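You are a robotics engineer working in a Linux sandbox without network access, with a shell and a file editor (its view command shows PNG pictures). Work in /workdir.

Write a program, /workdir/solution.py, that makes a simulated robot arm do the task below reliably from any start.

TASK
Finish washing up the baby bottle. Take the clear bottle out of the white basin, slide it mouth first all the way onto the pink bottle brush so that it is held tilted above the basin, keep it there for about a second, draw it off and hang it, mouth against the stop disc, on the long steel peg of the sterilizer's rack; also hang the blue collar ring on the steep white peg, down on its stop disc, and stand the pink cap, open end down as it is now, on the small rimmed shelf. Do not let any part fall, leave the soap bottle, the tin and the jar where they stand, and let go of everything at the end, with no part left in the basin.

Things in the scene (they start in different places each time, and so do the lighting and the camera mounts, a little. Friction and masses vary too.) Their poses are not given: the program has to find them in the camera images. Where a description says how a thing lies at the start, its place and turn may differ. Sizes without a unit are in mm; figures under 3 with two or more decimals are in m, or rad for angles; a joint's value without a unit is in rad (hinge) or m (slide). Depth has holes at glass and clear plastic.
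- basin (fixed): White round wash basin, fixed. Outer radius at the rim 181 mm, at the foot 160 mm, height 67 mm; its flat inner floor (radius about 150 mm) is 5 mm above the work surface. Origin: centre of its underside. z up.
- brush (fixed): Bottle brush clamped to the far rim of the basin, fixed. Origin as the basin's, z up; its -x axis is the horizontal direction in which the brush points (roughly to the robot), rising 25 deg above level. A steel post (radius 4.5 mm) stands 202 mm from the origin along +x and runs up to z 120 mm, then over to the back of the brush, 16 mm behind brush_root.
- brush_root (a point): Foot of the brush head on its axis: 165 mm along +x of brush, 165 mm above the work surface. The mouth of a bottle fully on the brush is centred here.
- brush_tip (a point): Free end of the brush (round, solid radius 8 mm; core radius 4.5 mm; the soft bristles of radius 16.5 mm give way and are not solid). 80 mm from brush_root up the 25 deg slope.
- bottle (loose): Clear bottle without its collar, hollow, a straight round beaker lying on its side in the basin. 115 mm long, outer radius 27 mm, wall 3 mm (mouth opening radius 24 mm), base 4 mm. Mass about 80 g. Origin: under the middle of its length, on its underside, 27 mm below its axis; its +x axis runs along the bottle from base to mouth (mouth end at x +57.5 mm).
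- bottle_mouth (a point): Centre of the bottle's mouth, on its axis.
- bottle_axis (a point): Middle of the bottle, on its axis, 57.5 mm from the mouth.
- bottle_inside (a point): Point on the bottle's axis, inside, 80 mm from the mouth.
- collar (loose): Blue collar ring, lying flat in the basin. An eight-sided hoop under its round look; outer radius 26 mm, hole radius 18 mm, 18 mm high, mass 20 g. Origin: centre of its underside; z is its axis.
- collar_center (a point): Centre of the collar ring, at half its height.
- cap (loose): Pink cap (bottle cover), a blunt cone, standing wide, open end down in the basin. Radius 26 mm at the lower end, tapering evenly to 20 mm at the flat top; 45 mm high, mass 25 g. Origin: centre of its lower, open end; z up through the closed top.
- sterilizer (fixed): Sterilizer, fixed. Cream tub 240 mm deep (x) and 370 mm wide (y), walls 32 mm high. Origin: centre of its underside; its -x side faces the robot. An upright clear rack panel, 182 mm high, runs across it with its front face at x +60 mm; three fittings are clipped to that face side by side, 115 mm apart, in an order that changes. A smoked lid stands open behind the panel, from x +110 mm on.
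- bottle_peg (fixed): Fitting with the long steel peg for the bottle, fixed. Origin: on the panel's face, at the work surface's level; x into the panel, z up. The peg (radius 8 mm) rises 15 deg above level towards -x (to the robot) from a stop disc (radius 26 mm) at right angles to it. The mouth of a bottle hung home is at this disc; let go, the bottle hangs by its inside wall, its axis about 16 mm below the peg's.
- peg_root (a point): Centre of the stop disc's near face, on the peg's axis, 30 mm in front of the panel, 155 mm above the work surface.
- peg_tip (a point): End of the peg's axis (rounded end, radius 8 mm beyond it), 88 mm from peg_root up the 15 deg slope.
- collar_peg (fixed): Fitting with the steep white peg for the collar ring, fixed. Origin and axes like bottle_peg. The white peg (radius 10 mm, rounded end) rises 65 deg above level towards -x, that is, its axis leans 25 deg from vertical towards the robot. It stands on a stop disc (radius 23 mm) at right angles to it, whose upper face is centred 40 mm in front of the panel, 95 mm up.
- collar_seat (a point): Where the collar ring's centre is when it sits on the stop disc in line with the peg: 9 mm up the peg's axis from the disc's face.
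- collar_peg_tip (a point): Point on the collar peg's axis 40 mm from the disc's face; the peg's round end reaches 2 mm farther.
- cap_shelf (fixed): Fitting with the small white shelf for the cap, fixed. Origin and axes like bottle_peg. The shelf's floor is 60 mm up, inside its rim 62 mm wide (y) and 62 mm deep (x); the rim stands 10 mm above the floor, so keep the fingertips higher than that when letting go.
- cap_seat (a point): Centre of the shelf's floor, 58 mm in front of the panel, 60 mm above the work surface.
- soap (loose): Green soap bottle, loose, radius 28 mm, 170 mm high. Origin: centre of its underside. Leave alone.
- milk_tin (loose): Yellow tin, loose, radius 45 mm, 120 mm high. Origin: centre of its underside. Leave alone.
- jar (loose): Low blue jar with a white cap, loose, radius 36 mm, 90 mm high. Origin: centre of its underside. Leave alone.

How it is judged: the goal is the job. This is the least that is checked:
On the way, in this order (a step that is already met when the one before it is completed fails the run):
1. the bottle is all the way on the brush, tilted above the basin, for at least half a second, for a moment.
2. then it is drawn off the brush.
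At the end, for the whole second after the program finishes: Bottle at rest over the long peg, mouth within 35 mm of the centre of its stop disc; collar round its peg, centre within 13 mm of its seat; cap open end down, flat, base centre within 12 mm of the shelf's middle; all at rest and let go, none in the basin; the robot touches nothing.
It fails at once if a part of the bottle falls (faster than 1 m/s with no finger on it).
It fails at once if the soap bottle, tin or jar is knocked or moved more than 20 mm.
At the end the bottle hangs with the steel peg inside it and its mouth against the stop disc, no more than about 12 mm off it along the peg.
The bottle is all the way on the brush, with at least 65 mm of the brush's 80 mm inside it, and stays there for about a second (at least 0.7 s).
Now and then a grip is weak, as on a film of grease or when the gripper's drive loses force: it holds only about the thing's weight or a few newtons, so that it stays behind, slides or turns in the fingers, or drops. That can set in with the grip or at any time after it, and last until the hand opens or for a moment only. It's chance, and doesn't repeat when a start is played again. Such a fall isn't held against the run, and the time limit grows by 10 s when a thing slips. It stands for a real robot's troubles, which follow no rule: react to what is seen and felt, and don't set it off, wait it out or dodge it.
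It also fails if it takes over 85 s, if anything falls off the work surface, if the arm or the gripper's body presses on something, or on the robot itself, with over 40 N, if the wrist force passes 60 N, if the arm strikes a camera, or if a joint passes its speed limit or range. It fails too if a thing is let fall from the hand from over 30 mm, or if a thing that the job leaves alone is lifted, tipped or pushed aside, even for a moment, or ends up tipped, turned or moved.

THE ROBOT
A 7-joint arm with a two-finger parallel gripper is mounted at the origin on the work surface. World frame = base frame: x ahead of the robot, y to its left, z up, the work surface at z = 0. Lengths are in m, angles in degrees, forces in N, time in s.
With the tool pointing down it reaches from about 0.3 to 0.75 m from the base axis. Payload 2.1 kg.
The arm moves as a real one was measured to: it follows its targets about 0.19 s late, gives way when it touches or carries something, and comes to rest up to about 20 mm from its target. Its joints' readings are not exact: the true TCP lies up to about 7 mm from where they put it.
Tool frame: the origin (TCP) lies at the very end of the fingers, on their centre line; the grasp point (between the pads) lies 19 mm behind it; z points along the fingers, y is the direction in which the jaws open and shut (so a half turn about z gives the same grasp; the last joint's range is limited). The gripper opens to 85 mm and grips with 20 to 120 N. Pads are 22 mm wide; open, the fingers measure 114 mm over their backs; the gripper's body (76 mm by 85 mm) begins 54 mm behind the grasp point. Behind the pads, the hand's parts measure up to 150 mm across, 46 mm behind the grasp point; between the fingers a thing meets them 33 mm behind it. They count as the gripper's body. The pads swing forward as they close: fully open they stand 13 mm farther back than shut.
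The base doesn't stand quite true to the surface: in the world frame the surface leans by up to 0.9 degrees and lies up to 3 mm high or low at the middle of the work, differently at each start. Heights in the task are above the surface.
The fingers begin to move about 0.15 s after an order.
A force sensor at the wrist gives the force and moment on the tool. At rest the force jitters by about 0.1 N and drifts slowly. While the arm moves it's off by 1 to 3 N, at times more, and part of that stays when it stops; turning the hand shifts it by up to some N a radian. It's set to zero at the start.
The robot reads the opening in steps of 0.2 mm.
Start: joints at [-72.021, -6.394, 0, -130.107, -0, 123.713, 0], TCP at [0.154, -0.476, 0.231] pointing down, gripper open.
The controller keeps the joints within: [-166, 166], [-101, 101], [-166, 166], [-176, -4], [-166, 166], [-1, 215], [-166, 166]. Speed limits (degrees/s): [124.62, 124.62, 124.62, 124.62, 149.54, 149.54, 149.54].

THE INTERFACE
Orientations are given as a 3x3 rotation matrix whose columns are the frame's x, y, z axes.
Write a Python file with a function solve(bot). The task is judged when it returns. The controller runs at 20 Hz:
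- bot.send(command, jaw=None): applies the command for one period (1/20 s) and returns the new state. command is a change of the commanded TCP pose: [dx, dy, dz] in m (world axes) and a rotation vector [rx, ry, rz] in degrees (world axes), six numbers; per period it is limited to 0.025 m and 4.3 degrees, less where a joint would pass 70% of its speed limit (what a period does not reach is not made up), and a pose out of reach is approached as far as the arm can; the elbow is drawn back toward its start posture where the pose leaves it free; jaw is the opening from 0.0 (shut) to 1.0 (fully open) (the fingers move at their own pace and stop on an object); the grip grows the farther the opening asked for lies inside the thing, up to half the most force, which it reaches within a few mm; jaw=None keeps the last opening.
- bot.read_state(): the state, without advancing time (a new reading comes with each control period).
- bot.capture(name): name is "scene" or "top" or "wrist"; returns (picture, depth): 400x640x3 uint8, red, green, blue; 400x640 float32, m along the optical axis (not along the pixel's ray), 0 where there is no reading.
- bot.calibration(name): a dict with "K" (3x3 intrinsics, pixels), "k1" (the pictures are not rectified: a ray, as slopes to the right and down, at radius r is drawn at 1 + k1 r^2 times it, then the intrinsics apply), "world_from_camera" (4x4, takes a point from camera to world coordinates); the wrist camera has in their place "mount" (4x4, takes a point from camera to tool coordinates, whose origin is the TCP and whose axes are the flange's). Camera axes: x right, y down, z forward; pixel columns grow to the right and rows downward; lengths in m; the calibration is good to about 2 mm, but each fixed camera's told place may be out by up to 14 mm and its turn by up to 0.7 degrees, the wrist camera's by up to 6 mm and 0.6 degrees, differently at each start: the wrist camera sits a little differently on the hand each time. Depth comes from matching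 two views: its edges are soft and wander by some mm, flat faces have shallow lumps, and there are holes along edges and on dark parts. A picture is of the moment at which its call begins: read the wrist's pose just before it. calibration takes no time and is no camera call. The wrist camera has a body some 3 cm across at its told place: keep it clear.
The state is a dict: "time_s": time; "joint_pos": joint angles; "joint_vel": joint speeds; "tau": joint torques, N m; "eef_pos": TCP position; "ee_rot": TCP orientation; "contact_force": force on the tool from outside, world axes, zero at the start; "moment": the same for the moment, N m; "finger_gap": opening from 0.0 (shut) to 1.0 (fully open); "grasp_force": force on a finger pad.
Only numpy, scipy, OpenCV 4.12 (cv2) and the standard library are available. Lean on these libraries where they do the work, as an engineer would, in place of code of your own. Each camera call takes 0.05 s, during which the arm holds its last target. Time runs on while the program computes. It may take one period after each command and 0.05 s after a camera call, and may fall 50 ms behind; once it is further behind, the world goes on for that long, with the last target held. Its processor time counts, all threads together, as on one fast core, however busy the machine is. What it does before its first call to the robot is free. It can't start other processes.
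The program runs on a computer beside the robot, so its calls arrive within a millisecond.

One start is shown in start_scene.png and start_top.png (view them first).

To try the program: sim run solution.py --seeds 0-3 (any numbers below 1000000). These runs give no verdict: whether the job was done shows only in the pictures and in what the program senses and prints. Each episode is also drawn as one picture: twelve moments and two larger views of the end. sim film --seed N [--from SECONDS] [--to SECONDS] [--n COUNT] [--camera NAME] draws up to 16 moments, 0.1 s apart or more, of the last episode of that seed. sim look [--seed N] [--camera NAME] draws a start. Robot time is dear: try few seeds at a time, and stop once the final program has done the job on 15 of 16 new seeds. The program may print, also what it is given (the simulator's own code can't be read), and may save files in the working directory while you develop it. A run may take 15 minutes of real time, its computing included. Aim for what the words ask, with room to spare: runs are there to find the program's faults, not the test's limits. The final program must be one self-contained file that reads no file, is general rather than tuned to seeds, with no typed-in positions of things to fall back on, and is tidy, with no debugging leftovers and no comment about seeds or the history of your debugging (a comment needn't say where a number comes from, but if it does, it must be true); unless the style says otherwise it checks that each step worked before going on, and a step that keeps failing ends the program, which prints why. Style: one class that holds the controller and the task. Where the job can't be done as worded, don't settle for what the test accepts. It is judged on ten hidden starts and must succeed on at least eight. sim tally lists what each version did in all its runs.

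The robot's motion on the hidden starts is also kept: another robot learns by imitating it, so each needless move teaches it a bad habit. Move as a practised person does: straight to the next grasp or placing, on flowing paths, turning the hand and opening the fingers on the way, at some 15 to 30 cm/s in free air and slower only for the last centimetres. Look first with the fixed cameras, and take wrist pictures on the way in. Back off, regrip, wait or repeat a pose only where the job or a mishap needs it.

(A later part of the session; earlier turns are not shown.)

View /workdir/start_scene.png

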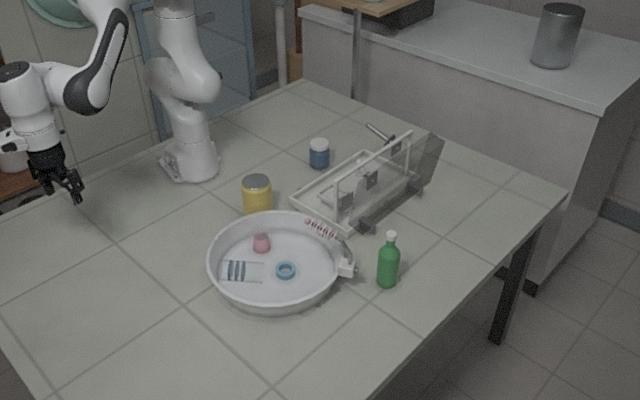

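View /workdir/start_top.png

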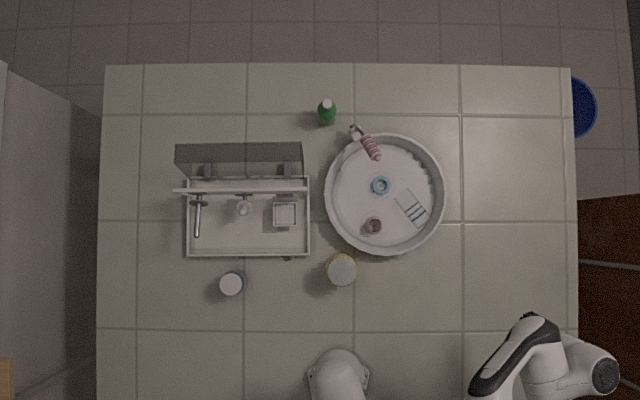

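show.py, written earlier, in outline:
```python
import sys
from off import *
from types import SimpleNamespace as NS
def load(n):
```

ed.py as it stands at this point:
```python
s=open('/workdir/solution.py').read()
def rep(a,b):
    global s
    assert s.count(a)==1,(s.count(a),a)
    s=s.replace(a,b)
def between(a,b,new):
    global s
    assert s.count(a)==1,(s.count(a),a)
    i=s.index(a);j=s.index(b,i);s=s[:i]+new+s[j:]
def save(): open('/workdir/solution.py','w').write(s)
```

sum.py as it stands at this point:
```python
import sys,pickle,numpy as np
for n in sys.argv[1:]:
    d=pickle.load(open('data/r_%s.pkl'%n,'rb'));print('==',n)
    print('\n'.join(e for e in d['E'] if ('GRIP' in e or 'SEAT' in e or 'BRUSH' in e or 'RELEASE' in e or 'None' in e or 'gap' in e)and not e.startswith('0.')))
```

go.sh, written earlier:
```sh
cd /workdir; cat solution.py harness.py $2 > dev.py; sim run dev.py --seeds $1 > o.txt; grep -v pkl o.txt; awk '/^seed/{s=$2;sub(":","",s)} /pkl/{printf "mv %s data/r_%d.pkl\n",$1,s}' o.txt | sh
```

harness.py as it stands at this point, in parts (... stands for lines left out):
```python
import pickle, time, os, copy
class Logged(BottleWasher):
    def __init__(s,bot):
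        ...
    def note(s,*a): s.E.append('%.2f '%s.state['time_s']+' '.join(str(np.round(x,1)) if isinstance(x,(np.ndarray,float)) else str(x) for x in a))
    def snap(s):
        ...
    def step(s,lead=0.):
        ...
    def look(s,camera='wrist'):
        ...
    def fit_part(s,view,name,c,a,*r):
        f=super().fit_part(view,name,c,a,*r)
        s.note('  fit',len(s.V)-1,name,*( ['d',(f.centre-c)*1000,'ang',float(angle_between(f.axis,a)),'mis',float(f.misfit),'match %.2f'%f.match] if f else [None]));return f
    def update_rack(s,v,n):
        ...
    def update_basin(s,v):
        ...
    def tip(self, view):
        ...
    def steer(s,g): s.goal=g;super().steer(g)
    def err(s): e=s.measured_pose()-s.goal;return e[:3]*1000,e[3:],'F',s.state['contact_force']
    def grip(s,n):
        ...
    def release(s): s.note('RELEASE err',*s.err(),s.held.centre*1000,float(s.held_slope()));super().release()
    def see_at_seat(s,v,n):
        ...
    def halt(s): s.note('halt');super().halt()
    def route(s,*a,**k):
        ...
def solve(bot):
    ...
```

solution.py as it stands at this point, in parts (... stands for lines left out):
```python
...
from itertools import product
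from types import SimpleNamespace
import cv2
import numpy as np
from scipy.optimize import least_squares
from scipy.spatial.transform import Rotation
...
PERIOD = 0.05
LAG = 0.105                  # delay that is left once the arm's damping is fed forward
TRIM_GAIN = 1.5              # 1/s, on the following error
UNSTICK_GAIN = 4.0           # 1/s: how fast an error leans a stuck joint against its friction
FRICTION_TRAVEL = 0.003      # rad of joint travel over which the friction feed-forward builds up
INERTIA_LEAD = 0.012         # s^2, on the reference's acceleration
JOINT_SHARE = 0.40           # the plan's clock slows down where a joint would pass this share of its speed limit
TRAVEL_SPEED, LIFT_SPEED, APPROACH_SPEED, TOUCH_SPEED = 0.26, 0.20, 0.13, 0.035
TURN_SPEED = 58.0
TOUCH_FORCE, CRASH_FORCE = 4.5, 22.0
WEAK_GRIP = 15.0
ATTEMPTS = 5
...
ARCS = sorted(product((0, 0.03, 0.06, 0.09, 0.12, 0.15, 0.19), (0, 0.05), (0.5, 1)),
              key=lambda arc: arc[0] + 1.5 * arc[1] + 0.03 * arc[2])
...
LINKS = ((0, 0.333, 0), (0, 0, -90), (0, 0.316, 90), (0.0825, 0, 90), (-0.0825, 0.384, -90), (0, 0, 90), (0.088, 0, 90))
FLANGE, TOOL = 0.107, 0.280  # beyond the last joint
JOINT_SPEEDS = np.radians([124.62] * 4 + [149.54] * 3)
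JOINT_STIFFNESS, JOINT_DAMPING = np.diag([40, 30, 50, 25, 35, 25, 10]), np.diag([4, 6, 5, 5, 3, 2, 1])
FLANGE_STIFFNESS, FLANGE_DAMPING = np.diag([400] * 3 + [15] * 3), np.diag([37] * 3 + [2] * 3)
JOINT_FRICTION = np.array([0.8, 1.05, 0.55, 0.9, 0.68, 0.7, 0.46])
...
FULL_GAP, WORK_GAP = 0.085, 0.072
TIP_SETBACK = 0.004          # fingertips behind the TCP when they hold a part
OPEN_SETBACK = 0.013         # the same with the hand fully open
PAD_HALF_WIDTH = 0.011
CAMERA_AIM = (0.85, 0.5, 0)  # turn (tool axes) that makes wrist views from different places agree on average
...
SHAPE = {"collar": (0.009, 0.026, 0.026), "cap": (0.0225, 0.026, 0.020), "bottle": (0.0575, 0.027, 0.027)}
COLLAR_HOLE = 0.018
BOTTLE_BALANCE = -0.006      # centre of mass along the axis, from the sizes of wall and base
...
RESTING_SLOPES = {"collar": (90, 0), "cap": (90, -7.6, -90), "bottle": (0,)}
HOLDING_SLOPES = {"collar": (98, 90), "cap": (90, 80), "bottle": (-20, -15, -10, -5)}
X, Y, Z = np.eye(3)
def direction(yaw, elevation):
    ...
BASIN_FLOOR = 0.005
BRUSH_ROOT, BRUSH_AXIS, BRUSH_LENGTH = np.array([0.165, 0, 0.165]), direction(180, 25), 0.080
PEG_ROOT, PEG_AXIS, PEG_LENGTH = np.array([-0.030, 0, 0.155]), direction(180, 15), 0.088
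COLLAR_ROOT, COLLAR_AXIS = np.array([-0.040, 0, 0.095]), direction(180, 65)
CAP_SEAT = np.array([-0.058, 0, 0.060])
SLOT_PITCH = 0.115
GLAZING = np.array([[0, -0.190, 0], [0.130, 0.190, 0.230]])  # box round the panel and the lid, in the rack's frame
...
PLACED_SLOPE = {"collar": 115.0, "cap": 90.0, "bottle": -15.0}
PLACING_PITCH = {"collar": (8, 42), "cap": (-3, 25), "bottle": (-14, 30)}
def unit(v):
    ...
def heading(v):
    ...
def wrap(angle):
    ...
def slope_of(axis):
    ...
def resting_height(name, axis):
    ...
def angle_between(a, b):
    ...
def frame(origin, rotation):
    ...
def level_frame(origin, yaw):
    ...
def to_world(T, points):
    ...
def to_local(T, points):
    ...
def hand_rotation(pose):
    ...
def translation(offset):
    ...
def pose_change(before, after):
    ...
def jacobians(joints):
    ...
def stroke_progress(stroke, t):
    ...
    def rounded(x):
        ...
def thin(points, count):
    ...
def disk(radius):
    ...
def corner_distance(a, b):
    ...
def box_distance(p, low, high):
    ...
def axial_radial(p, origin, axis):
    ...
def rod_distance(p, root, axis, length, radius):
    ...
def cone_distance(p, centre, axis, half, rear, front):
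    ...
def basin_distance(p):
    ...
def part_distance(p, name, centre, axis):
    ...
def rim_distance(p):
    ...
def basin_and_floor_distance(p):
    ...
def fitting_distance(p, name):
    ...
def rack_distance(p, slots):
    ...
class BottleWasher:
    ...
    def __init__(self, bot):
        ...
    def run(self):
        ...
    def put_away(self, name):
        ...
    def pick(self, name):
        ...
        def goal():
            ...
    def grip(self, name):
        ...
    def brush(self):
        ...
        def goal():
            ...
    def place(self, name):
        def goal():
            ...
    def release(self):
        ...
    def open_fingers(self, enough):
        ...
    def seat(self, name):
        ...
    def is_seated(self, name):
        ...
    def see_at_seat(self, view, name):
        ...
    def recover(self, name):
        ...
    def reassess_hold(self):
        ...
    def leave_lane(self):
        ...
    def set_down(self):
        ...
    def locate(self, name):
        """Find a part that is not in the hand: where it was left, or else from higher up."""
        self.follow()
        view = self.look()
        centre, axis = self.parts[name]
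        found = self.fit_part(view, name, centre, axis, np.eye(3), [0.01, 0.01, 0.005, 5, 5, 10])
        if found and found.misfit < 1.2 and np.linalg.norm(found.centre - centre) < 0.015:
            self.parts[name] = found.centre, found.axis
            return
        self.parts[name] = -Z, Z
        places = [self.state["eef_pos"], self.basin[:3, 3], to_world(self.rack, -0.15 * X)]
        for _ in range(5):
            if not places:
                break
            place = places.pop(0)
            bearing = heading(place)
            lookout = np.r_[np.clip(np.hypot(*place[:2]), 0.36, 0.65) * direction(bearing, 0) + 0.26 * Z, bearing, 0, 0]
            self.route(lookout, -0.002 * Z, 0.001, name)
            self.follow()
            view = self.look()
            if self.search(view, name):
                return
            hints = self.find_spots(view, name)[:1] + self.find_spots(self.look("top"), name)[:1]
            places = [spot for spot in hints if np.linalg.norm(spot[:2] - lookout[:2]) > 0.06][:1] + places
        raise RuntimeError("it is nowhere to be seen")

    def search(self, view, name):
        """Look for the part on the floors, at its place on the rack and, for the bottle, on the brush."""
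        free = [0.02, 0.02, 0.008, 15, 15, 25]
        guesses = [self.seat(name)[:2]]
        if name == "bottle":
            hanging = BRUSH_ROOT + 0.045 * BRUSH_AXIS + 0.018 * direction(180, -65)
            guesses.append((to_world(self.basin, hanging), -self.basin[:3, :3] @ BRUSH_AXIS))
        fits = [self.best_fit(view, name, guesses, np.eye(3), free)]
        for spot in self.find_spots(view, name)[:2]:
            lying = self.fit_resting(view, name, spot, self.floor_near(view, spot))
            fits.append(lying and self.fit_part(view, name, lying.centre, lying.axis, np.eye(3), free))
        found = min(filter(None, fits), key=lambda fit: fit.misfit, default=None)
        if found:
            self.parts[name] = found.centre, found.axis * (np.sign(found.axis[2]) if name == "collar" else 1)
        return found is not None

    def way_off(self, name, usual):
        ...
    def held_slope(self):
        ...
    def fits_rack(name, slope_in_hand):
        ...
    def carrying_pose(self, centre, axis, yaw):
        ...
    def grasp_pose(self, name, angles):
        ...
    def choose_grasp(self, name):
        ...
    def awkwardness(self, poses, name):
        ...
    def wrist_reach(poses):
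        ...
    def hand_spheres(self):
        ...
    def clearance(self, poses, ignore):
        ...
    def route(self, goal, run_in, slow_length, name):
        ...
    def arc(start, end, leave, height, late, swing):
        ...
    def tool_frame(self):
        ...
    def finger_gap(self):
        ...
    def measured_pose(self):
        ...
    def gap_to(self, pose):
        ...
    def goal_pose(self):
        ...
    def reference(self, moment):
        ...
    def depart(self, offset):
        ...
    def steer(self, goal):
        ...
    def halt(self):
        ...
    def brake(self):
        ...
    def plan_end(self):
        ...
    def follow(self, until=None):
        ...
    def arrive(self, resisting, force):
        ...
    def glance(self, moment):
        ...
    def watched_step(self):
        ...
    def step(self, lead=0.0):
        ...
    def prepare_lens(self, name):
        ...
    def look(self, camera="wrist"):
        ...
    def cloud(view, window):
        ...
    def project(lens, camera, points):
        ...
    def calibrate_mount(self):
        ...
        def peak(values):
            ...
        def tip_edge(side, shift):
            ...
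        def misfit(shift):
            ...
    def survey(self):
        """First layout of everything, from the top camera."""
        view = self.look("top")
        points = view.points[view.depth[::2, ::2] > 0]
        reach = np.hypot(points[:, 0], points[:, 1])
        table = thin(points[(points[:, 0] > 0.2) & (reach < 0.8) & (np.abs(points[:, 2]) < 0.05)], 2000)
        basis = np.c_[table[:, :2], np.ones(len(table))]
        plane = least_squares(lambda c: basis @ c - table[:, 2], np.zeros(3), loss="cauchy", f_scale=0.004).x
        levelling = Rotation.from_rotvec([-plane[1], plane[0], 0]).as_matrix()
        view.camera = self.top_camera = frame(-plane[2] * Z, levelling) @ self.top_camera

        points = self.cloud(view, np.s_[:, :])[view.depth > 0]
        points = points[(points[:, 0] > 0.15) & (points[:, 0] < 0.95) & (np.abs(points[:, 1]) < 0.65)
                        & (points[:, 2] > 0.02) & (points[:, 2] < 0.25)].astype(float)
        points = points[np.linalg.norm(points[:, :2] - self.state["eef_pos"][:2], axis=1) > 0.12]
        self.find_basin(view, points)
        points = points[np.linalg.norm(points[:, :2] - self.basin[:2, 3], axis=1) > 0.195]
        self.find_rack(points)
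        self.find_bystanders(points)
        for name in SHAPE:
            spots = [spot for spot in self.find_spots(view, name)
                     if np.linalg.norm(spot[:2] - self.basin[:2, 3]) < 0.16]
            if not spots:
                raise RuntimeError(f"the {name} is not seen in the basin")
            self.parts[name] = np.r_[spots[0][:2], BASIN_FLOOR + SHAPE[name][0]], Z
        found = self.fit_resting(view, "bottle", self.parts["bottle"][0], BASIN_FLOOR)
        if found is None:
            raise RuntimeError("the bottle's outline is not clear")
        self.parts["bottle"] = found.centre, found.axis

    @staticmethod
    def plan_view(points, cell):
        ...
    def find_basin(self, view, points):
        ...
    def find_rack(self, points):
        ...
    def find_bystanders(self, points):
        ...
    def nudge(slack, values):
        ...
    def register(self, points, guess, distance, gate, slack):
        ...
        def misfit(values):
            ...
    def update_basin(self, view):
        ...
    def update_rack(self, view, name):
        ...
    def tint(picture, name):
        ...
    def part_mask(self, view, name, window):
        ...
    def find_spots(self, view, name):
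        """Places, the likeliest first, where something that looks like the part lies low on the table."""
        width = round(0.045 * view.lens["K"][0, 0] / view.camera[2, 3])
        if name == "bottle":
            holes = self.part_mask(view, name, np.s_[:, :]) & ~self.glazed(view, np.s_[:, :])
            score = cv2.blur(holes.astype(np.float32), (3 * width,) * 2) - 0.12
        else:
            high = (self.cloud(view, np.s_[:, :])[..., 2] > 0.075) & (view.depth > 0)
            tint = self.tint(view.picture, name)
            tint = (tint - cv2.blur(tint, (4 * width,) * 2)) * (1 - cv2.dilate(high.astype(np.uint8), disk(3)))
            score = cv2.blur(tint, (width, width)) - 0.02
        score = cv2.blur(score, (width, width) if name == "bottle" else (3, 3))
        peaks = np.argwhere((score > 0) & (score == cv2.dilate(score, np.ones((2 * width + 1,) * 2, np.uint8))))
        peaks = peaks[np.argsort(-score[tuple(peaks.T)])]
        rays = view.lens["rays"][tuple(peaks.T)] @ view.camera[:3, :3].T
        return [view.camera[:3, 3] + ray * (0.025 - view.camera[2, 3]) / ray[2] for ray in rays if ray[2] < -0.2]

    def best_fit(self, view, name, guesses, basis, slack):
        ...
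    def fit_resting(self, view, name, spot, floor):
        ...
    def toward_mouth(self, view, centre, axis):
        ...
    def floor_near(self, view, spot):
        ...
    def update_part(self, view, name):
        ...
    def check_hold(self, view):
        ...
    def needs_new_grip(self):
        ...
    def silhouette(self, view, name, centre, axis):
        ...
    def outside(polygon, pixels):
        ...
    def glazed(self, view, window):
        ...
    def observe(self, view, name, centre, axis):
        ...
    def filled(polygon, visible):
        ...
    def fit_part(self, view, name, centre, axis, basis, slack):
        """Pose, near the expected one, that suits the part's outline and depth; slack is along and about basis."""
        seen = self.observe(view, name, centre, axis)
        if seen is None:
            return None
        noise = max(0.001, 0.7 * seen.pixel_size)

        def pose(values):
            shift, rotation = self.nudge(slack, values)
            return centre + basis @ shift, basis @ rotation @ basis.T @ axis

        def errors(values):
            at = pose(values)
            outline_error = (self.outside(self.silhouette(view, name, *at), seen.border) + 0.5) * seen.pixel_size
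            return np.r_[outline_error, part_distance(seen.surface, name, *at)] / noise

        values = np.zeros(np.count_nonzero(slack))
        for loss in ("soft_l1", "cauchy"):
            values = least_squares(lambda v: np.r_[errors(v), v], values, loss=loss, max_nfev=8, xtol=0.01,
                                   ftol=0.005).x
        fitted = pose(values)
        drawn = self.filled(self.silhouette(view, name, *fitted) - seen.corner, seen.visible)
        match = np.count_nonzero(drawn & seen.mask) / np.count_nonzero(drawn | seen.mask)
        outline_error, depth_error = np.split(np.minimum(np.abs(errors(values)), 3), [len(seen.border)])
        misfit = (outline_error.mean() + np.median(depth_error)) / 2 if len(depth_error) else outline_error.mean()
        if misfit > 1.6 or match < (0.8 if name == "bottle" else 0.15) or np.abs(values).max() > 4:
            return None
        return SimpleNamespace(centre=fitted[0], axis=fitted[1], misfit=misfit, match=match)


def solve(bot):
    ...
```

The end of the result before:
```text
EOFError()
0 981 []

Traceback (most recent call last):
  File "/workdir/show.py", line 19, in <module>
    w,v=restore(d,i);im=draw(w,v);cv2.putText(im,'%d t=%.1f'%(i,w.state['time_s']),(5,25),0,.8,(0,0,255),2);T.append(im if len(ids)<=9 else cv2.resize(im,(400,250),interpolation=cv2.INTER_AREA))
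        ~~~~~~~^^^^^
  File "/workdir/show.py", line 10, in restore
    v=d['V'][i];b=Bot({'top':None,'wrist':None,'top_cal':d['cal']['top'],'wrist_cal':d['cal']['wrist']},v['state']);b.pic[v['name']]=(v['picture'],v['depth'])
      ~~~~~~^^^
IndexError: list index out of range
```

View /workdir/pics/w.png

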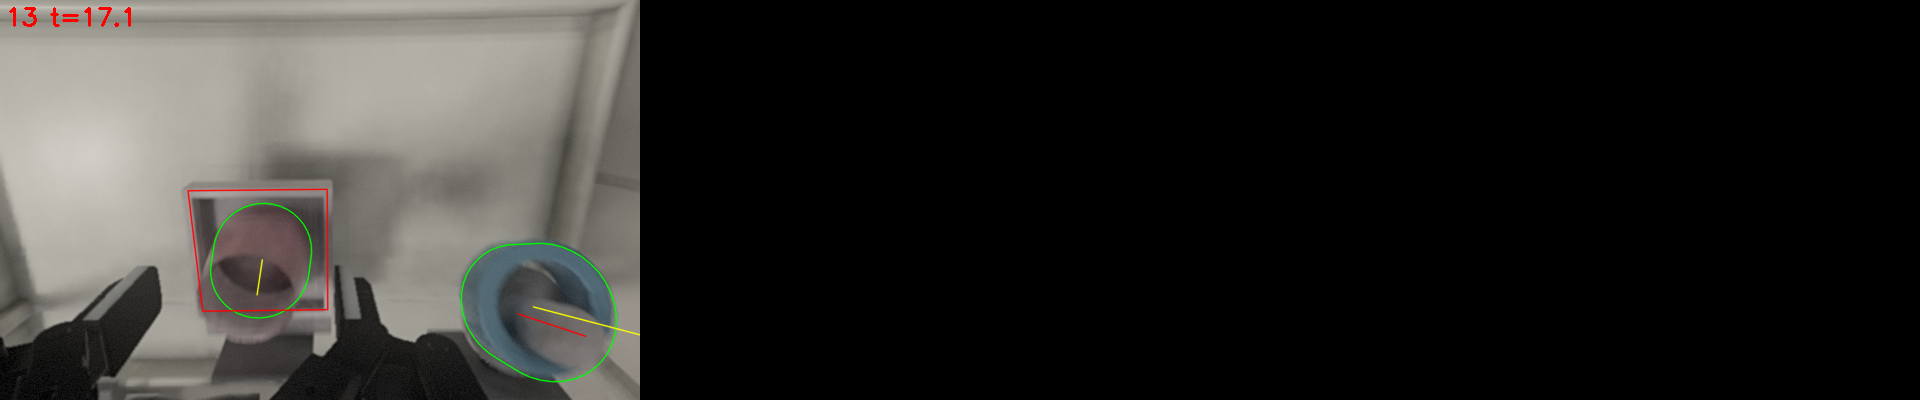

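```bash
cd /workdir; sim film --seed 20 --from 17.5 --to 25 --n 16 --camera wrist; python3 - <<'E'
import pickle,numpy as np
d=pickle.load(open('data/r_20.pkl','rb'))
for _,s,_ in d['L'][::6]:
    if 17<s['time_s']<26.5: print(round(s['time_s'],2),(s['eef_pos']*1000).round(),round(s['finger_gap']*85,1),round(float(s['grasp_force'])))
E
```

```text
picture: /workdir/pics/part_0_20.png
17.18 [ 497. -251.   26.] 44.3 60
17.48 [ 497. -251.   45.] 44.3 60
17.82 [ 499. -249.  106.] 50.3 0
18.12 [ 494. -245.  163.] 29.7 0
18.48 [ 494. -242.  178.] 0.0 0
18.77 [ 496. -241.  176.] 43.0 0
19.12 [ 496. -242.  176.] 72.0 0
19.43 [ 497. -243.  198.] 72.0 0
19.73 [ 498. -242.  246.] 72.0 0
20.02 [ 495. -241.  259.] 72.0 0
20.32 [ 496. -242.  258.] 72.0 0
20.62 [ 497. -243.  259.] 72.0 0
21.02 [ 497. -242.  260.] 72.0 0
21.32 [ 510. -219.  261.] 72.0 0
21.62 [ 544. -167.  261.] 72.0 0
21.93 [ 586. -102.  260.] 72.0 0
22.23 [625. -42. 260.] 72.0 0
22.52 [647.  -9. 258.] 72.0 0
22.82 [650.  -3. 259.] 72.0 0
23.26 [639.  -5. 258.] 72.0 0
23.56 [589. -33. 263.] 72.0 0
23.86 [547. -96. 263.] 72.0 0
24.16 [ 516. -164.  238.] 72.0 0
24.51 [ 501. -228.  177.] 72.0 0
24.81 [ 505. -256.  119.] 72.0 0
25.16 [ 522. -261.   63.] 72.0 0
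25.46 [ 528. -260.   34.] 72.0 0
25.76 [ 530. -259.   24.] 72.0 0
26.06 [ 531. -258.   24.] 51.7 0
26.36 [ 531. -258.   27.] 44.3 60
```

View /workdir/pics/part_0_20.png

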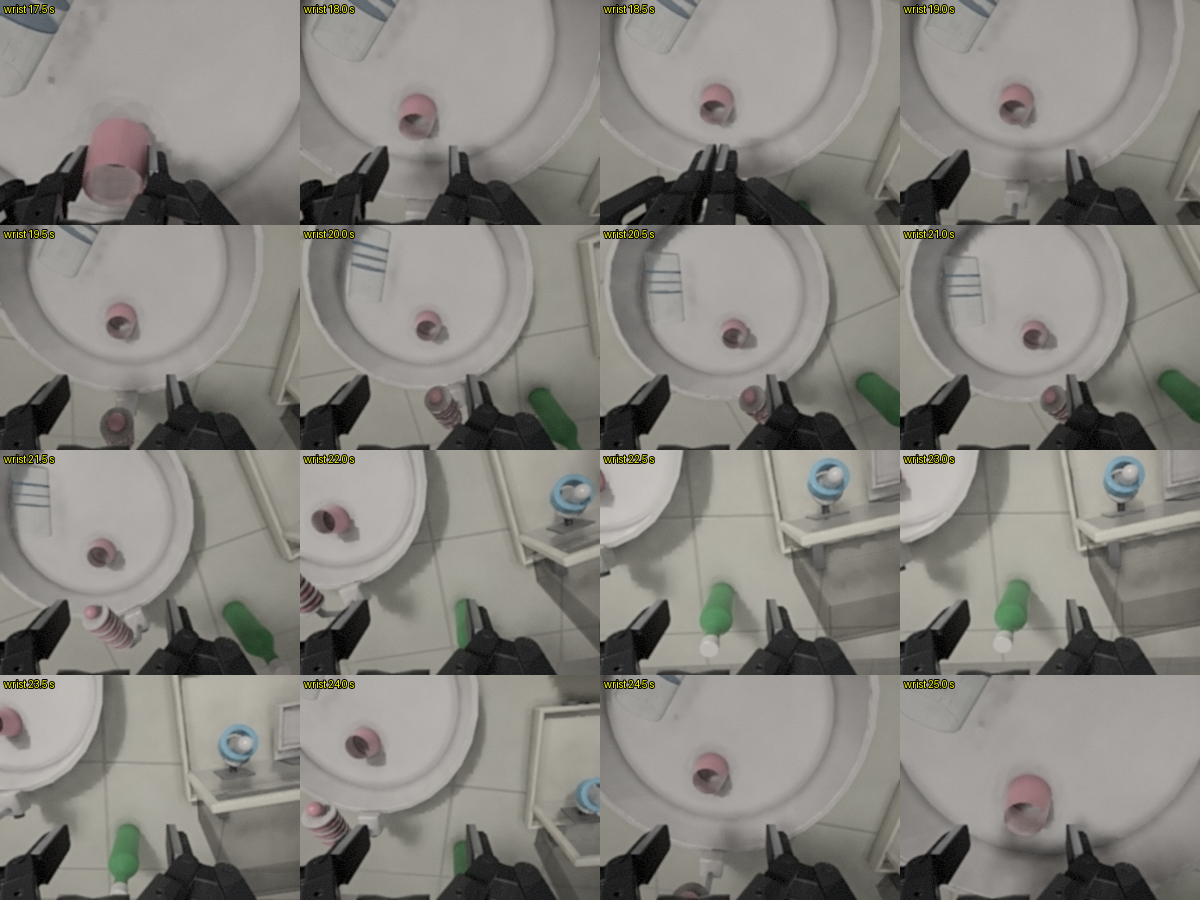

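```bash
cd /workdir; export OMP_NUM_THREADS=1 OPENBLAS_NUM_THREADS=1; cat > t27.py <<'E'
from show import *
import time
for n in map(int,sys.argv[1:]):
    d=load(n);o=[]
    for i,v0 in enumerate(d['V']):
        if i<2 or v0['name']!='wrist' or 'parts' not in v0 or v0['state']['eef_pos'][2]<.05:continue
        w,v=restore(d,i);w.parts=dict(w.parts)
        for name in S.SHAPE:
            if w.held and w.held.name==name:continue
            c,a=w.parts[name]
            if c[2]>.04:continue
            px=w.project(v.lens,v.camera,c[None])[0];vis=40<px[0]<600 and 30<px[1]<270
            t=time.process_time();ok=w.search(v,name);t=time.process_time()-t
            f=w.parts[name];w.parts[name]=c,a
            if ok:
                e=np.linalg.norm(f[0]-c)*1000;an=S.angle_between(f[1],a)
                o.append('.' if e<16 and an<12 else ' [%d %s WRONG %.0fmm %.0fdeg vis%d]'%(i,name,e,an,vis))
            elif vis:o.append(' [%d %s miss]'%(i,name))
    print(n,''.join(o))
E
python3 t27.py 2 3 4 5 6 7 8 9 10 11 12 13 14 15 16
python3 - <<'E'
from ed import *
rep("""            tint = self.tint(view.picture, name)
            tint = (tint - cv2.blur""","""            tint = np.maximum(self.tint(view.picture, name), 0)
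            tint = (tint - cv2.blur""")
save()
E
echo; python3 t27.py 2 3 4 5 6 7 8 9 10 11 12 13 14 15 16;python3 off.py | wc -l
```

```text
2 .. [3 collar WRONG 138mm 89deg vis1]. [3 bottle WRONG 64mm 179deg vis0]... [9 bottle WRONG 6mm 179deg vis0] [10 bottle WRONG 5mm 179deg vis0].. [15 bottle miss]
3 ...........
4 ........
5 ...........
6 .... [3 bottle miss] [5 bottle WRONG 4mm 178deg vis0]. [12 bottle WRONG 3mm 178deg vis0]. [13 bottle WRONG 3mm 179deg vis1] [14 bottle WRONG 72mm 55deg vis0]..
7 ...........
8 ............
9 ... [3 collar WRONG 110mm 90deg vis1]..... [14 bottle miss] [15 bottle miss]
10 ...........
11 ..... [5 cap WRONG 20mm 83deg vis0]. [8 bottle WRONG 7mm 177deg vis1]. [9 bottle WRONG 6mm 180deg vis1] [10 bottle WRONG 7mm 178deg vis0]..
12 ... [3 collar WRONG 106mm 88deg vis1].. [9 collar WRONG 106mm 90deg vis1]. [9 bottle WRONG 46mm 89deg vis0] [10 collar WRONG 105mm 84deg vis1]. [11 collar WRONG 105mm 86deg vis1].........
13 .... [3 bottle WRONG 20mm 1deg vis0].. [5 bottle miss]. [6 bottle miss]... [12 bottle WRONG 7mm 179deg vis0]. [13 bottle WRONG 5mm 179deg vis0] [14 bottle WRONG 5mm 179deg vis0]..
14 ...........
15 ........ [9 bottle WRONG 27mm 2deg vis0] [11 bottle WRONG 9mm 178deg vis0]..
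16 .. [2 bottle WRONG 2mm 177deg vis0] [3 collar WRONG 99mm 88deg vis1]. [3 bottle WRONG 23mm 0deg vis0]......

2 .. [3 collar WRONG 138mm 89deg vis1]. [3 bottle WRONG 64mm 179deg vis0]... [9 bottle WRONG 6mm 179deg vis0] [10 bottle WRONG 5mm 179deg vis0].. [15 bottle miss]
3 ...........
4 ........
5 .. [3 collar WRONG 93mm 87deg vis1]........
6 .... [3 bottle miss] [5 bottle WRONG 4mm 178deg vis0]. [12 bottle WRONG 3mm 178deg vis0]. [13 bottle WRONG 3mm 179deg vis1] [14 bottle WRONG 72mm 55deg vis0]..
7 ...........
8 ............
9 ... [3 collar WRONG 110mm 90deg vis1]..... [14 bottle miss] [15 bottle miss]
10 ...........
11 ...... [5 cap WRONG 20mm 83deg vis0]. [8 bottle WRONG 7mm 177deg vis1]. [9 bottle WRONG 6mm 180deg vis1] [10 bottle WRONG 7mm 178deg vis0]..
12 ... [3 collar WRONG 106mm 88deg vis1] [3 cap WRONG 8mm 91deg vis0].. [9 collar WRONG 106mm 90deg vis1]. [9 bottle WRONG 46mm 89deg vis0] [10 collar WRONG 104mm 84deg vis1]. [11 collar WRONG 105mm 86deg vis1].........
13 .... [3 bottle WRONG 20mm 1deg vis0].. [5 bottle miss]. [6 bottle miss]... [12 bottle WRONG 7mm 179deg vis0]. [13 bottle WRONG 5mm 179deg vis0] [14 bottle WRONG 5mm 179deg vis0]..
14 ...........
15 ........ [9 bottle WRONG 27mm 2deg vis0] [11 bottle WRONG 9mm 178deg vis0]..
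16 .. [2 bottle WRONG 2mm 177deg vis0] [3 collar WRONG 99mm 88deg vis1]. [3 bottle WRONG 23mm 0deg vis0]......
16
```

```bash
cd /workdir; export OMP_NUM_THREADS=1 OPENBLAS_NUM_THREADS=1; python3 - <<'E'
from ed import *
rep("""        for spot in self.find_spots(view, name)[:2]:
            lying = self.fit_resting(view, name, spot, self.floor_near(view, spot))
            fits.append(lying and self.fit_part(view, name, lying.centre, lying.axis, np.eye(3), free))
""","""        for spot in self.find_spots(view, name)[:2]:
            lying = self.fit_resting(view, name, spot, self.floor_near(view, spot))
            if lying and lying.in_view > 0.85:
                fits.append(self.fit_part(view, name, lying.centre, lying.axis, np.eye(3), free))
""")
rep("""        return [view.camera[:3, 3] + ray * (0.025 - view.camera[2, 3]) / ray[2] for ray in rays if ray[2] < -0.2]
""","""        spots = [view.camera[:3, 3] + ray * (0.025 - view.camera[2, 3]) / ray[2] for ray in rays if ray[2] < -0.2]
        if name == "collar" and "bottle" in self.parts:
            spots = [spot for spot in spots if part_distance(spot[None], "bottle", *self.parts["bottle"])[0] > 0.005]
        return spots
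""")
rep("""        drawn = self.filled(self.silhouette(view, name, *fitted) - seen.corner, seen.visible)
""","""        outline = self.silhouette(view, name, *fitted)
        drawn = self.filled(outline - seen.corner, seen.visible)
""")
rep("""        return SimpleNamespace(centre=fitted[0], axis=fitted[1], misfit=misfit, match=match)""",
"""        in_view = np.count_nonzero(drawn) / cv2.contourArea(outline.astype(np.float32))
        return SimpleNamespace(centre=fitted[0], axis=fitted[1], misfit=misfit, in_view=in_view)""")
save()
E
sed -i "s/'match %.2f'%f.match/'inview %.2f'%f.in_view/" harness.py; sed -i 's/F\[0\].match/F[0].in_view/' reg.py
python3 t27.py 2 3 4 5 6 7 8 9 10 11 12 13 14 15 16; cat off.py
```

```text
2 ....... [15 bottle miss]
3 .........
4  [2 collar miss].....
5 ........
6 .... [3 bottle miss].. [13 bottle miss] [18 bottle miss].
7 .........
8 ..... [8 bottle miss]...
9 ...... [9 bottle miss] [10 bottle miss] [14 bottle miss] [15 bottle miss]
10 ...... [14 bottle miss].
11 ..... [8 bottle miss]. [9 bottle miss]..
12 ....... [16 bottle miss]...
13 .... [5 bottle miss]. [6 bottle miss]... [18 bottle miss].
14 .........
15 ...... [8 bottle miss]. [15 bottle miss].
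16 ........
from util import *
import solution as S, time
np.set_printoptions(precision=1,suppress=True,linewidth=170)
class Bot:
    def __init__(s,d,state): s.d=d;s.s=state;s.pic={n:d[n] for n in ('top','wrist')}
    def read_state(s): return s.s
    def calibration(s,n): return s.d[n+'_cal']
    def capture(s,n): return s.pic[n]
def draw(w,view):
    im=view.picture[...,::-1].copy();pr=lambda P:w.project(view.lens,view.camera,np.atleast_2d(P))
    def pl(uv,c,cl=False): cv2.polylines(im,[np.round(np.clip(uv,-2000,2000)*16).astype(np.int32)],cl,c,1,cv2.LINE_AA,4)
    for n,(c,a) in w.parts.items():
        if w.held and w.held.name==n: c,a=S.to_world(view.tool,w.held.centre),view.tool[:3,:3]@w.held.axis
        pl(w.silhouette(view,n,c,a),(0,255,0),True);pl(pr([c,c+a*.06]),(0,255,255))
    t=np.linspace(0,6.29,50);ci=np.c_[np.cos(t),np.sin(t),0*t]
    pl(pr(S.to_world(w.basin,ci*.181+[0,0,.067])),(0,0,255));pl(pr(S.to_world(w.basin,np.array([S.BRUSH_ROOT,S.BRUSH_ROOT+S.BRUSH_AXIS*.08]))),(255,0,0))
    for n,P in (('bottle',[S.PEG_ROOT,S.PEG_ROOT+S.PEG_AXIS*.088]),('collar',[S.COLLAR_ROOT,S.COLLAR_ROOT+S.COLLAR_AXIS*.04]),('cap',S.CAP_SEAT+np.array([[1,1,0],[1,-1,0],[-1,-1,0],[-1,1,0],[1,1,0]])*.0325+[0,0,.01])):
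        pl(pr(S.to_world(w.rack,np.array(P)+w.slots[n]*S.Y)),(0,0,255))
    for f,h,r in w.bystanders: pl(pr(f+ci*r+[0,0,h]),(255,0,255))
    return im
if __name__=='__main__':
  T=[]
  for f in sorted(glob.glob('data/p_*')):
    d=pickle.load(open(f,'rb'));t0=time.process_time();w=S.BottleWasher(Bot(d,d['state']));t1=time.process_time();w.calibrate_mount();t2=time.process_time();w.survey();t3=time.process_time()
    print(f,'%.3f %.3f %.3f'%(t1-t0,t2-t1,t3-t2),w.basin[:2,3]*1000,round(S.heading(w.basin[:3,0])),w.rack[:2,3]*1000,round(S.heading(w.rack[:3,0])),round(S.heading(w.parts['bottle'][1])),len(w.bystanders),end=' ')
    for n in ('collar','cap','bottle'):
        g=w.choose_grasp(n);p=w.grasp_pose(n,g)[None];print(g,'%.0f %.2f'%(w.clearance(p,n)[0]*1000,w.wrist_reach(p)[0]),end=' | ');keep=w.parts[n];w.parts[n]=w.seat(n)[:2];d[n]=keep
    print()
    for n in S.SHAPE:w.parts[n]=d[n]
    T.append(cv2.resize(draw(w,w.look('top'))[60:340,130:510],None,fx=1.3,fy=1.3))
  cv2.imwrite('pics/m.png',np.vstack([np.hstack(T[i:i+4]) for i in (0,4,8,12)]))
```

```bash
cd /workdir; export OMP_NUM_THREADS=1 OPENBLAS_NUM_THREADS=1; python3 - <<'E'
from ed import *
rep("""        if name == "collar" and "bottle" in self.parts:
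""","""        if name == "collar":  # the bottle's marks are blue too
""")
rep("""        for name in SHAPE:
            spots = [spot""","""        for name in ("bottle", "cap", "collar"):
            spots = [spot""")
rep("""            self.parts[name] = np.r_[spots[0][:2], BASIN_FLOOR + SHAPE[name][0]], Z
        found = self.fit_resting(view, "bottle", self.parts["bottle"][0], BASIN_FLOOR)
        if found is None:
            raise RuntimeError("the bottle's outline is not clear")
        self.parts["bottle"] = found.centre, found.axis
""","""            self.parts[name] = np.r_[spots[0][:2], BASIN_FLOOR + SHAPE[name][0]], Z
            if name == "bottle":
                found = self.fit_resting(view, name, spots[0], BASIN_FLOOR)
                if found is None:
                    raise RuntimeError("the bottle's outline is not clear")
                self.parts[name] = found.centre, found.axis
""")
rep("""        self.parts[name] = -Z, Z
        places""","""        self.parts[name] = -Z, Z  # out of the way while its place is unknown
        if self.search(view, name):
            return
        places""")
rep('''"""Find a part that is not in the hand: where it was left, or else from higher up."""''','''"""Find a part that is not in the hand: where it was left, anywhere in sight, or else from higher up."""''')
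save()
E
python3 off.py | wc -l
(cat inj.py; echo "DROPS={'collar':lambda s:away(s)>.22,'cap':lambda s:torack(s,'cap')<.09,'bottle':lambda s:s.brushed}") > x2.py
sh go.sh 21-22 x2.py; python3 sum.py 21 22
```

```text
16
seed 21: ran (18.22 s, 0.23 s of it while the program computed)
  peaks (forces smoothed over 0.04 s; joint_speed as a share of its limit): {'wrist_N': 42.74, 'joint_speed': 0.42}
  printed:
    7.4 s, collar: it slipped in the fingers
    11.8 s, collar: the hand ran into something
    11.8 s, collar: the hand ran into something
    16.4 s, collar: the hand ran into something
    16.4 s, collar: the hand ran into something
    Stopped: the collar is not put away after 5 attempts (the hand ran into something).
seed 22: ran (18.69 s, 0.34 s of it while the program computed)
  peaks (forces smoothed over 0.04 s; joint_speed as a share of its limit): {'wrist_N': 40.56, 'joint_speed': 0.38}
  printed:
    4.5 s, collar: the grip has gone weak
    12.0 s, collar: it is not seen where it was in the fingers
    15.9 s, collar: the hand ran into something
    16.5 s, collar: the hand ran into something
    17.1 s, collar: the hand ran into something
    Stopped: the collar is not put away after 5 attempts (the hand ran into something).
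seed 21 drawn, picture: /workdir/pics/film_52_21.png
seed 22 drawn, picture: /workdir/pics/film_52_22.png
2 run
== 21
4.58 GRIP collar [57.9 -8.   0. ] err [ 1.4 -0.2  0.3] [ 0.2 -0.  -0.1] F [-0.8  0.1  0.3]
4.97  gap 50.5 force 62.2 [ 0.6 -0.  -5.5]
6.88 SEAT INJECT drop collar [387.3 -78.8 195.8]
7.62   fit 5 collar None
7.62   fit 5 collar None
7.62   fit 5 collar None
7.62   fit 5 collar None
7.62   fit 5 collar None
7.62   fit 5 collar None
8.38   fit 6 collar None
8.38   fit 6 collar None
8.38   fit 6 collar None
8.38   fit 6 collar None
8.38   fit 6 collar None
8.38   fit 6 collar None
8.38   fit 6 collar None
8.38   fit 6 collar None
8.38   fit 6 collar None
== 22
3.58 GRIP collar [-73.3  -8.    0. ] err [ 1.4 -0.4  0.2] [ 0.   0.1 -0. ] F [-0.  -0.1  0.1]
3.98  gap 48.8 force 63.9 [-1.6  0.  -5.4]
6.38 RELEASE err [-2.6 -2.5 -1.6] [ 0.  10.5  0.2] F [-0.1  0.1  0.2] [ -2.9   0.  -11.1] 87.6
9.22 GRIP collar [-73.   -7.7   0.7] err [ 0.  -0.2  0.2] [ 0.1 -0.1  0. ] F [ 0.2 -0.  -0. ]
9.62  gap 48.8 force 63.4 [-1.   0.  -5.7]
11.53 SEAT INJECT drop collar [476.2 -11.  219.8]
12.03   fit 9 collar None
12.32   fit 10 collar None
12.32   fit 10 collar None
12.32   fit 10 collar None
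12.32   fit 10 collar None
12.32   fit 10 collar None
12.32   fit 10 collar None
12.32   fit 10 collar None
13.07   fit 11 collar None
13.07   fit 11 collar None
13.07   fit 11 collar None
13.07   fit 11 collar None
13.07   fit 11 collar None
13.07   fit 11 collar None
13.07   fit 11 collar None
13.07   fit 11 collar None
13.07   fit 11 collar None
15.21 GRIP collar [ 8.2  0.7 -0. ] err [ 0.4 -0.9 -1.6] [ 0.3 -0.  -0.1] F [ 1.2 -0.5 -0. ]
15.56  gap 56.7 force 72.3 [-0.6 -0.  -6.9]
16.16   fit 14 collar None
16.76   fit 15 collar None
```

View /workdir/pics/film_52_21.png

View /workdir/pics/film_52_22.png

```bash
cd /workdir; export OMP_NUM_THREADS=1; python3 show.py 21 6,7,8,9,10,11 | grep -v None; cp pics/w.png pics/w21.png;  python3 show.py 22 4,5,11,12,13,14 | grep -v None
```

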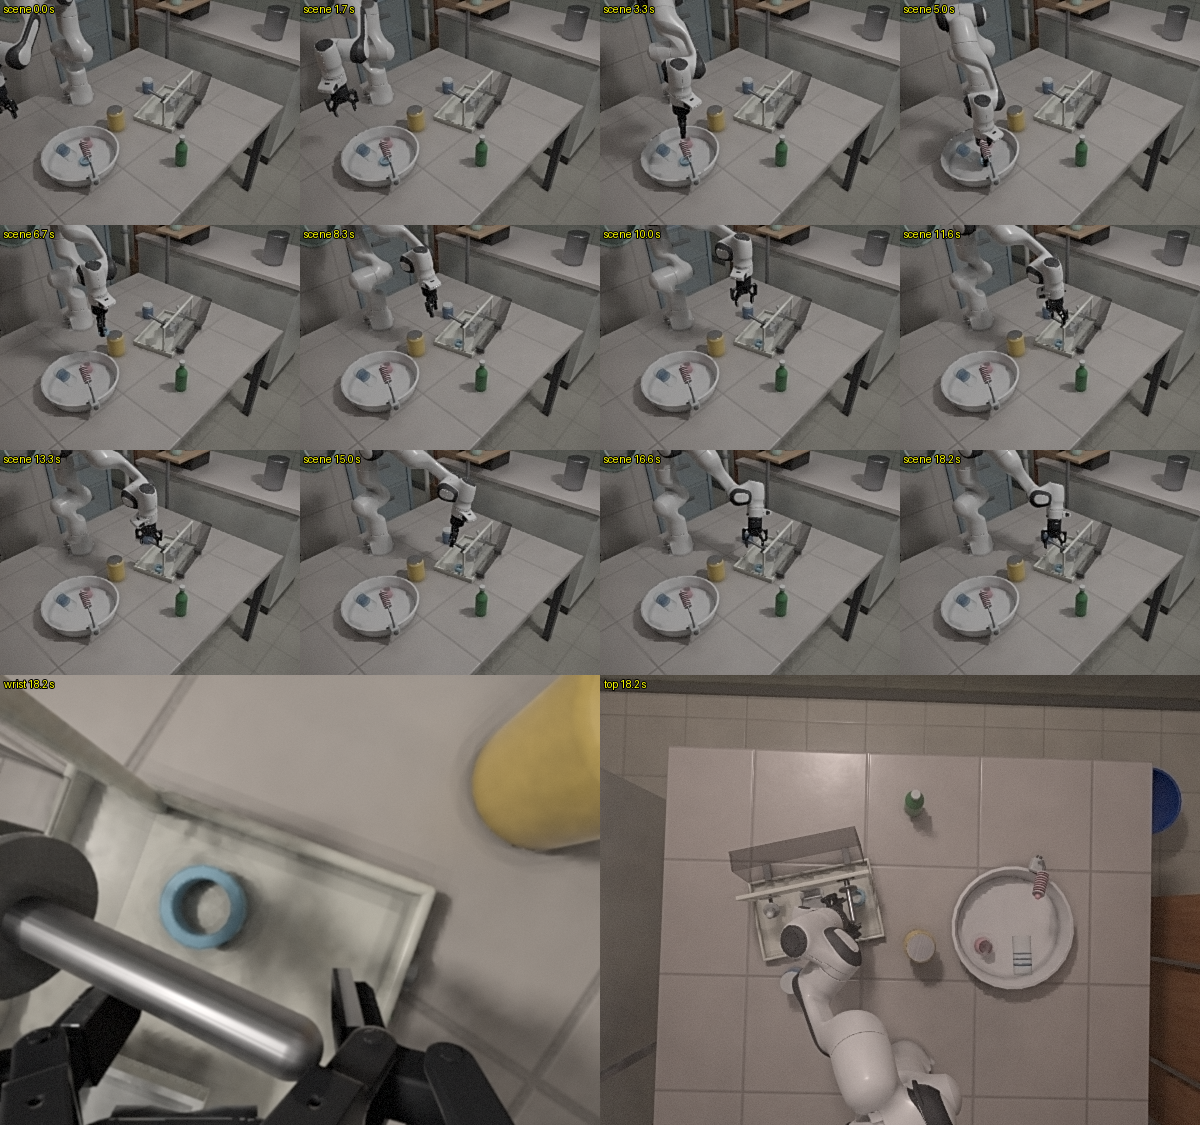

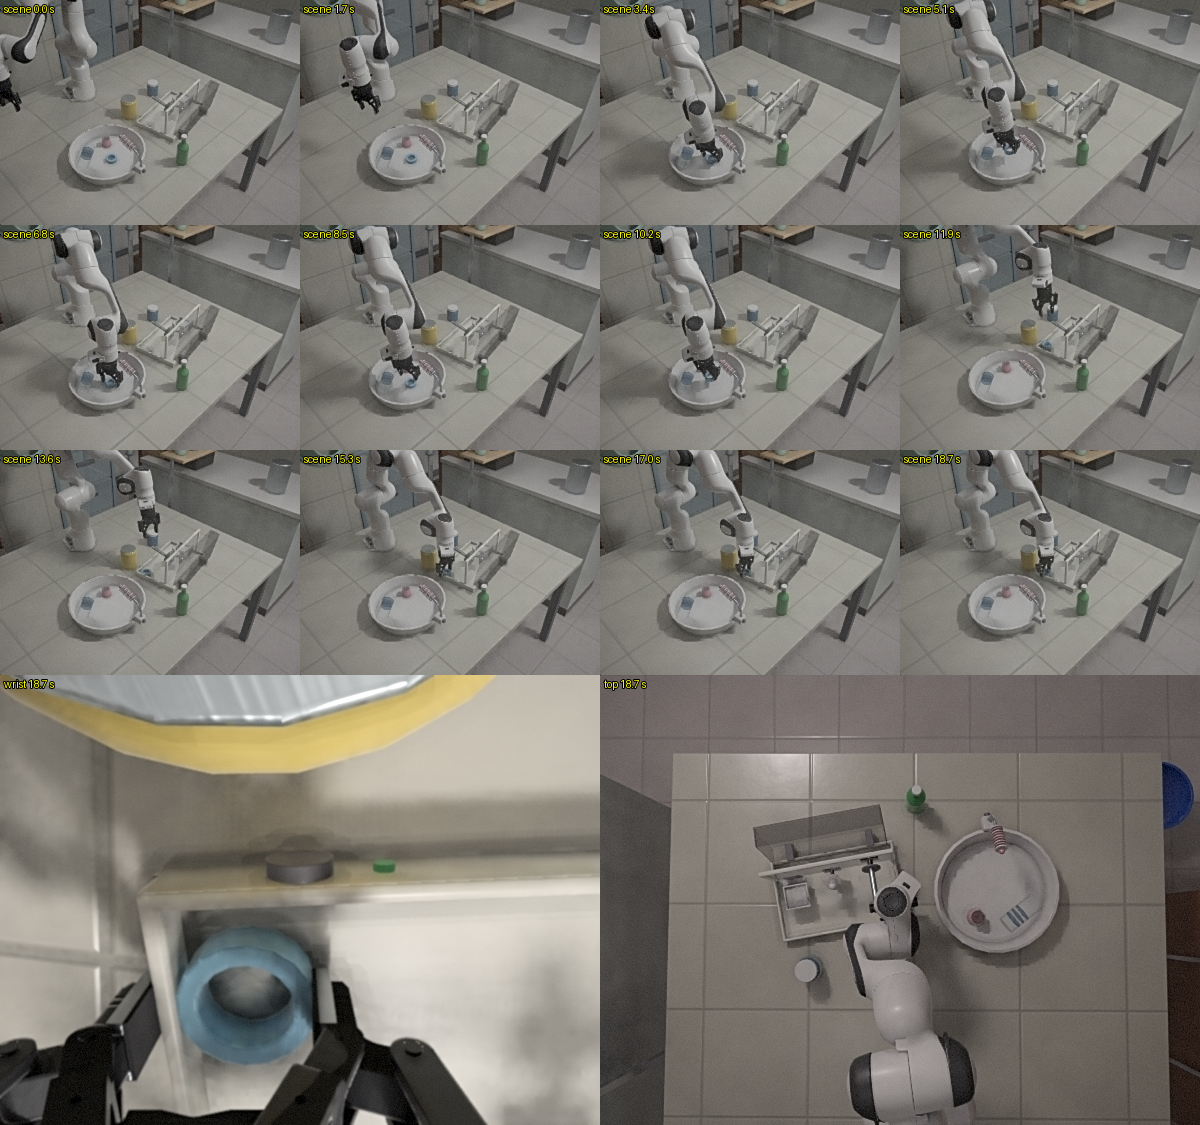

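```text
0.05   fit 1 bottle d [  1.9 -15.1   0. ] ang 2.3 mis 0.4 inview 1.09
0.05   fit 1 bottle d [  1.8 -15.2   0. ] ang 57.8 mis 0.4 inview 1.09
0.05   fit 1 bottle d [  1.7 -15.3   0. ] ang 62.4 mis 0.4 inview 1.09
0.05 route 20 ms
2.52   basin 2 [-17.3 -18.    7.1]
2.52   fit 2 collar d [ 0.2 -2.7  0. ] ang 0.0 mis 0.5 inview 1.04
3.88   fit 3 collar d [ 3.6 -0.9  0. ] ang 0.0 mis 0.4 inview 1.02
4.58 GRIP collar [57.9 -8.   0. ] err [ 1.4 -0.2  0.3] [ 0.2 -0.  -0.1] F [-0.8  0.1  0.3]
4.97  gap 50.5 force 62.2 [ 0.6 -0.  -5.5]
4.97 route 22 ms
5.53   fit 4 collar d [0.5 0.7 1.4] ang 1.3 mis 0.6 inview 0.87
6.88 SEAT INJECT drop collar [387.3 -78.8 195.8]
7.62   fit 5 collar d [ 17.1  10.6 -14.6] ang 55.6 mis 1.3 inview 0.10
8.38   fit 6 collar d [0.4 0.6 0. ] ang 0.0 mis 0.8 inview 1.04
8.38   fit 6 collar d [-0.   0.   0.3] ang 2.5 mis 0.6 inview 1.04
8.38 route 8 ms
10.85   basin 7 [ 2.4  2.2 -2.7]
10.85   fit 7 collar d [ 4.7 -4.3  0. ] ang 0.0 mis 0.7 inview 0.43
11.75 halt
11.85 halt
12.15   fit 8 collar d [0.3 2.5 3.2] ang 11.3 mis 0.6 inview 0.12
12.15 route 20 ms
16.10   basin 9 [0.  0.  4.9]
16.10   fit 9 collar d [-2.8 -2.2 -2.4] ang 11.3 mis 0.4 inview 1.03
16.40 halt
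16.45 halt
0.05   fit 1 bottle d [0.5 0.8 0. ] ang 52.2 mis 0.4 inview 1.05
0.05   fit 1 bottle d [0.5 0.7 0. ] ang 67.8 mis 0.4 inview 1.06
0.05   fit 1 bottle d [0.7 0.8 0. ] ang 7.8 mis 0.4 inview 1.06
0.05 route 20 ms
1.98   basin 2 [6.  0.3 1.5]
1.98   fit 2 collar d [ 4. -2.  0.] ang 0.0 mis 0.6 inview 1.05
2.88   fit 3 collar d [-1.   1.4  0. ] ang 0.0 mis 0.5 inview 1.02
3.58 GRIP collar [-73.3  -8.    0. ] err [ 1.4 -0.4  0.2] [ 0.   0.1 -0. ] F [-0.  -0.1  0.1]
3.98  gap 48.8 force 63.9 [-1.6  0.  -5.4]
3.98 route 24 ms
4.72   fit 4 collar d [-0.1  0.5  5.8] ang 9.9 mis 0.7 inview 0.85
4.72 route 4 ms
6.38 RELEASE err [-2.6 -2.5 -1.6] [ 0.  10.5  0.2] F [-0.1  0.1  0.2] [ -2.9   0.  -11.1] 87.6
7.58   fit 5 collar d [-0.5 -0.8 -1.6] ang 0.5 mis 0.4 inview 1.02
7.58 route 0 ms
7.88   basin 6 [1.  2.2 0.2]
7.88   fit 6 collar d [ 0.1 -0.2  0. ] ang 0.0 mis 0.5 inview 1.02
8.53   fit 7 collar d [-1.  -0.1  0. ] ang 0.0 mis 0.5 inview 1.02
9.22 GRIP collar [-73.   -7.7   0.7] err [ 0.  -0.2  0.2] [ 0.1 -0.1  0. ] F [ 0.2 -0.  -0. ]
9.62  gap 48.8 force 63.4 [-1.   0.  -5.7]
9.62 route 21 ms
10.18   fit 8 collar d [ 0.  -0.1  1.7] ang 0.4 mis 0.6 inview 0.85
11.53 SEAT INJECT drop collar [476.2 -11.  219.8]
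12.03   rack 9 [-2.8  1.1 -0.5] h 116.4
13.07   fit 11 collar d [ 1.6 -0.8  0. ] ang 0.0 mis 0.5 inview 1.03
13.07   fit 11 collar d [-0.2  0.1  0.3] ang 0.7 mis 0.5 inview 1.03
13.07 route 8 ms
13.66   basin 12 [-1.1 -3.8 -1.4]
13.66   fit 12 collar d [-0.7 -0.2  0. ] ang 0.0 mis 0.5 inview 1.04
14.51   fit 13 collar d [-2.2 -0.5  0. ] ang 0.0 mis 0.4 inview 1.02
15.21 GRIP collar [ 8.2  0.7 -0. ] err [ 0.4 -0.9 -1.6] [ 0.3 -0.  -0.1] F [ 1.2 -0.5 -0. ]
15.56  gap 56.7 force 72.3 [-0.6 -0.  -6.9]
15.56 route 8 ms
15.91 halt
16.16   fit 14 collar d [-0.3 -0.  -0.1] ang 0.6 mis 1.2 inview 0.97
16.16   fit 14 collar d [-0.3 -0.  -0.1] ang 0.6 mis 1.2 inview 0.97
16.16   fit 14 collar d [-0.5 -0.1  0.1] ang 34.4 mis 1.2 inview 0.97
16.16   fit 14 collar d [-0.7 -0.1 12.2] ang 34.7 mis 1.2 inview 0.97
16.16   fit 14 collar d [-0.4 -0.1  0. ] ang 35.3 mis 1.2 inview 0.97
16.16   fit 14 collar d [-0.6 -0.1 12. ] ang 35.5 mis 1.2 inview 0.97
16.16 route 4 ms
16.51 halt
16.76   fit 15 collar d [ 0.1  0.  -0.4] ang 0.7 mis 1.2 inview 0.97
16.76   fit 15 collar d [ 0.1  0.  -0.4] ang 0.7 mis 1.2 inview 0.97
16.76   fit 15 collar d [ 0.1  0.  -0.2] ang 35.3 mis 1.1 inview 0.97
16.76   fit 15 collar d [-0.1  0.  12. ] ang 35.3 mis 1.2 inview 0.97
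16.76   fit 15 collar d [ 0.2  0.  -0. ] ang 34.9 mis 1.1 inview 0.97
16.76   fit 15 collar d [ 0.   0.  11.6] ang 34.3 mis 1.3 inview 0.97
16.76 route 8 ms
17.11 halt
Traceback (most recent call last):
  File "/workdir/show.py", line 19, in <module>
    w,v=restore(d,i);im=draw(w,v);cv2.putText(im,'%d t=%.1f'%(i,w.state['time_s']),(5,25),0,.8,(0,0,255),2);T.append(im if len(ids)<=9 else cv2.resize(im,(400,250),interpolation=cv2.INTER_AREA))
        ~~~~~~~^^^^^
  File "/workdir/show.py", line 10, in restore
    v=d['V'][i];b=Bot({'top':None,'wrist':None,'top_cal':d['cal']['top'],'wrist_cal':d['cal']['wrist']},v['state']);b.pic[v['name']]=(v['picture'],v['depth'])
      ~~~~~~^^^
IndexError: list index out of range
```

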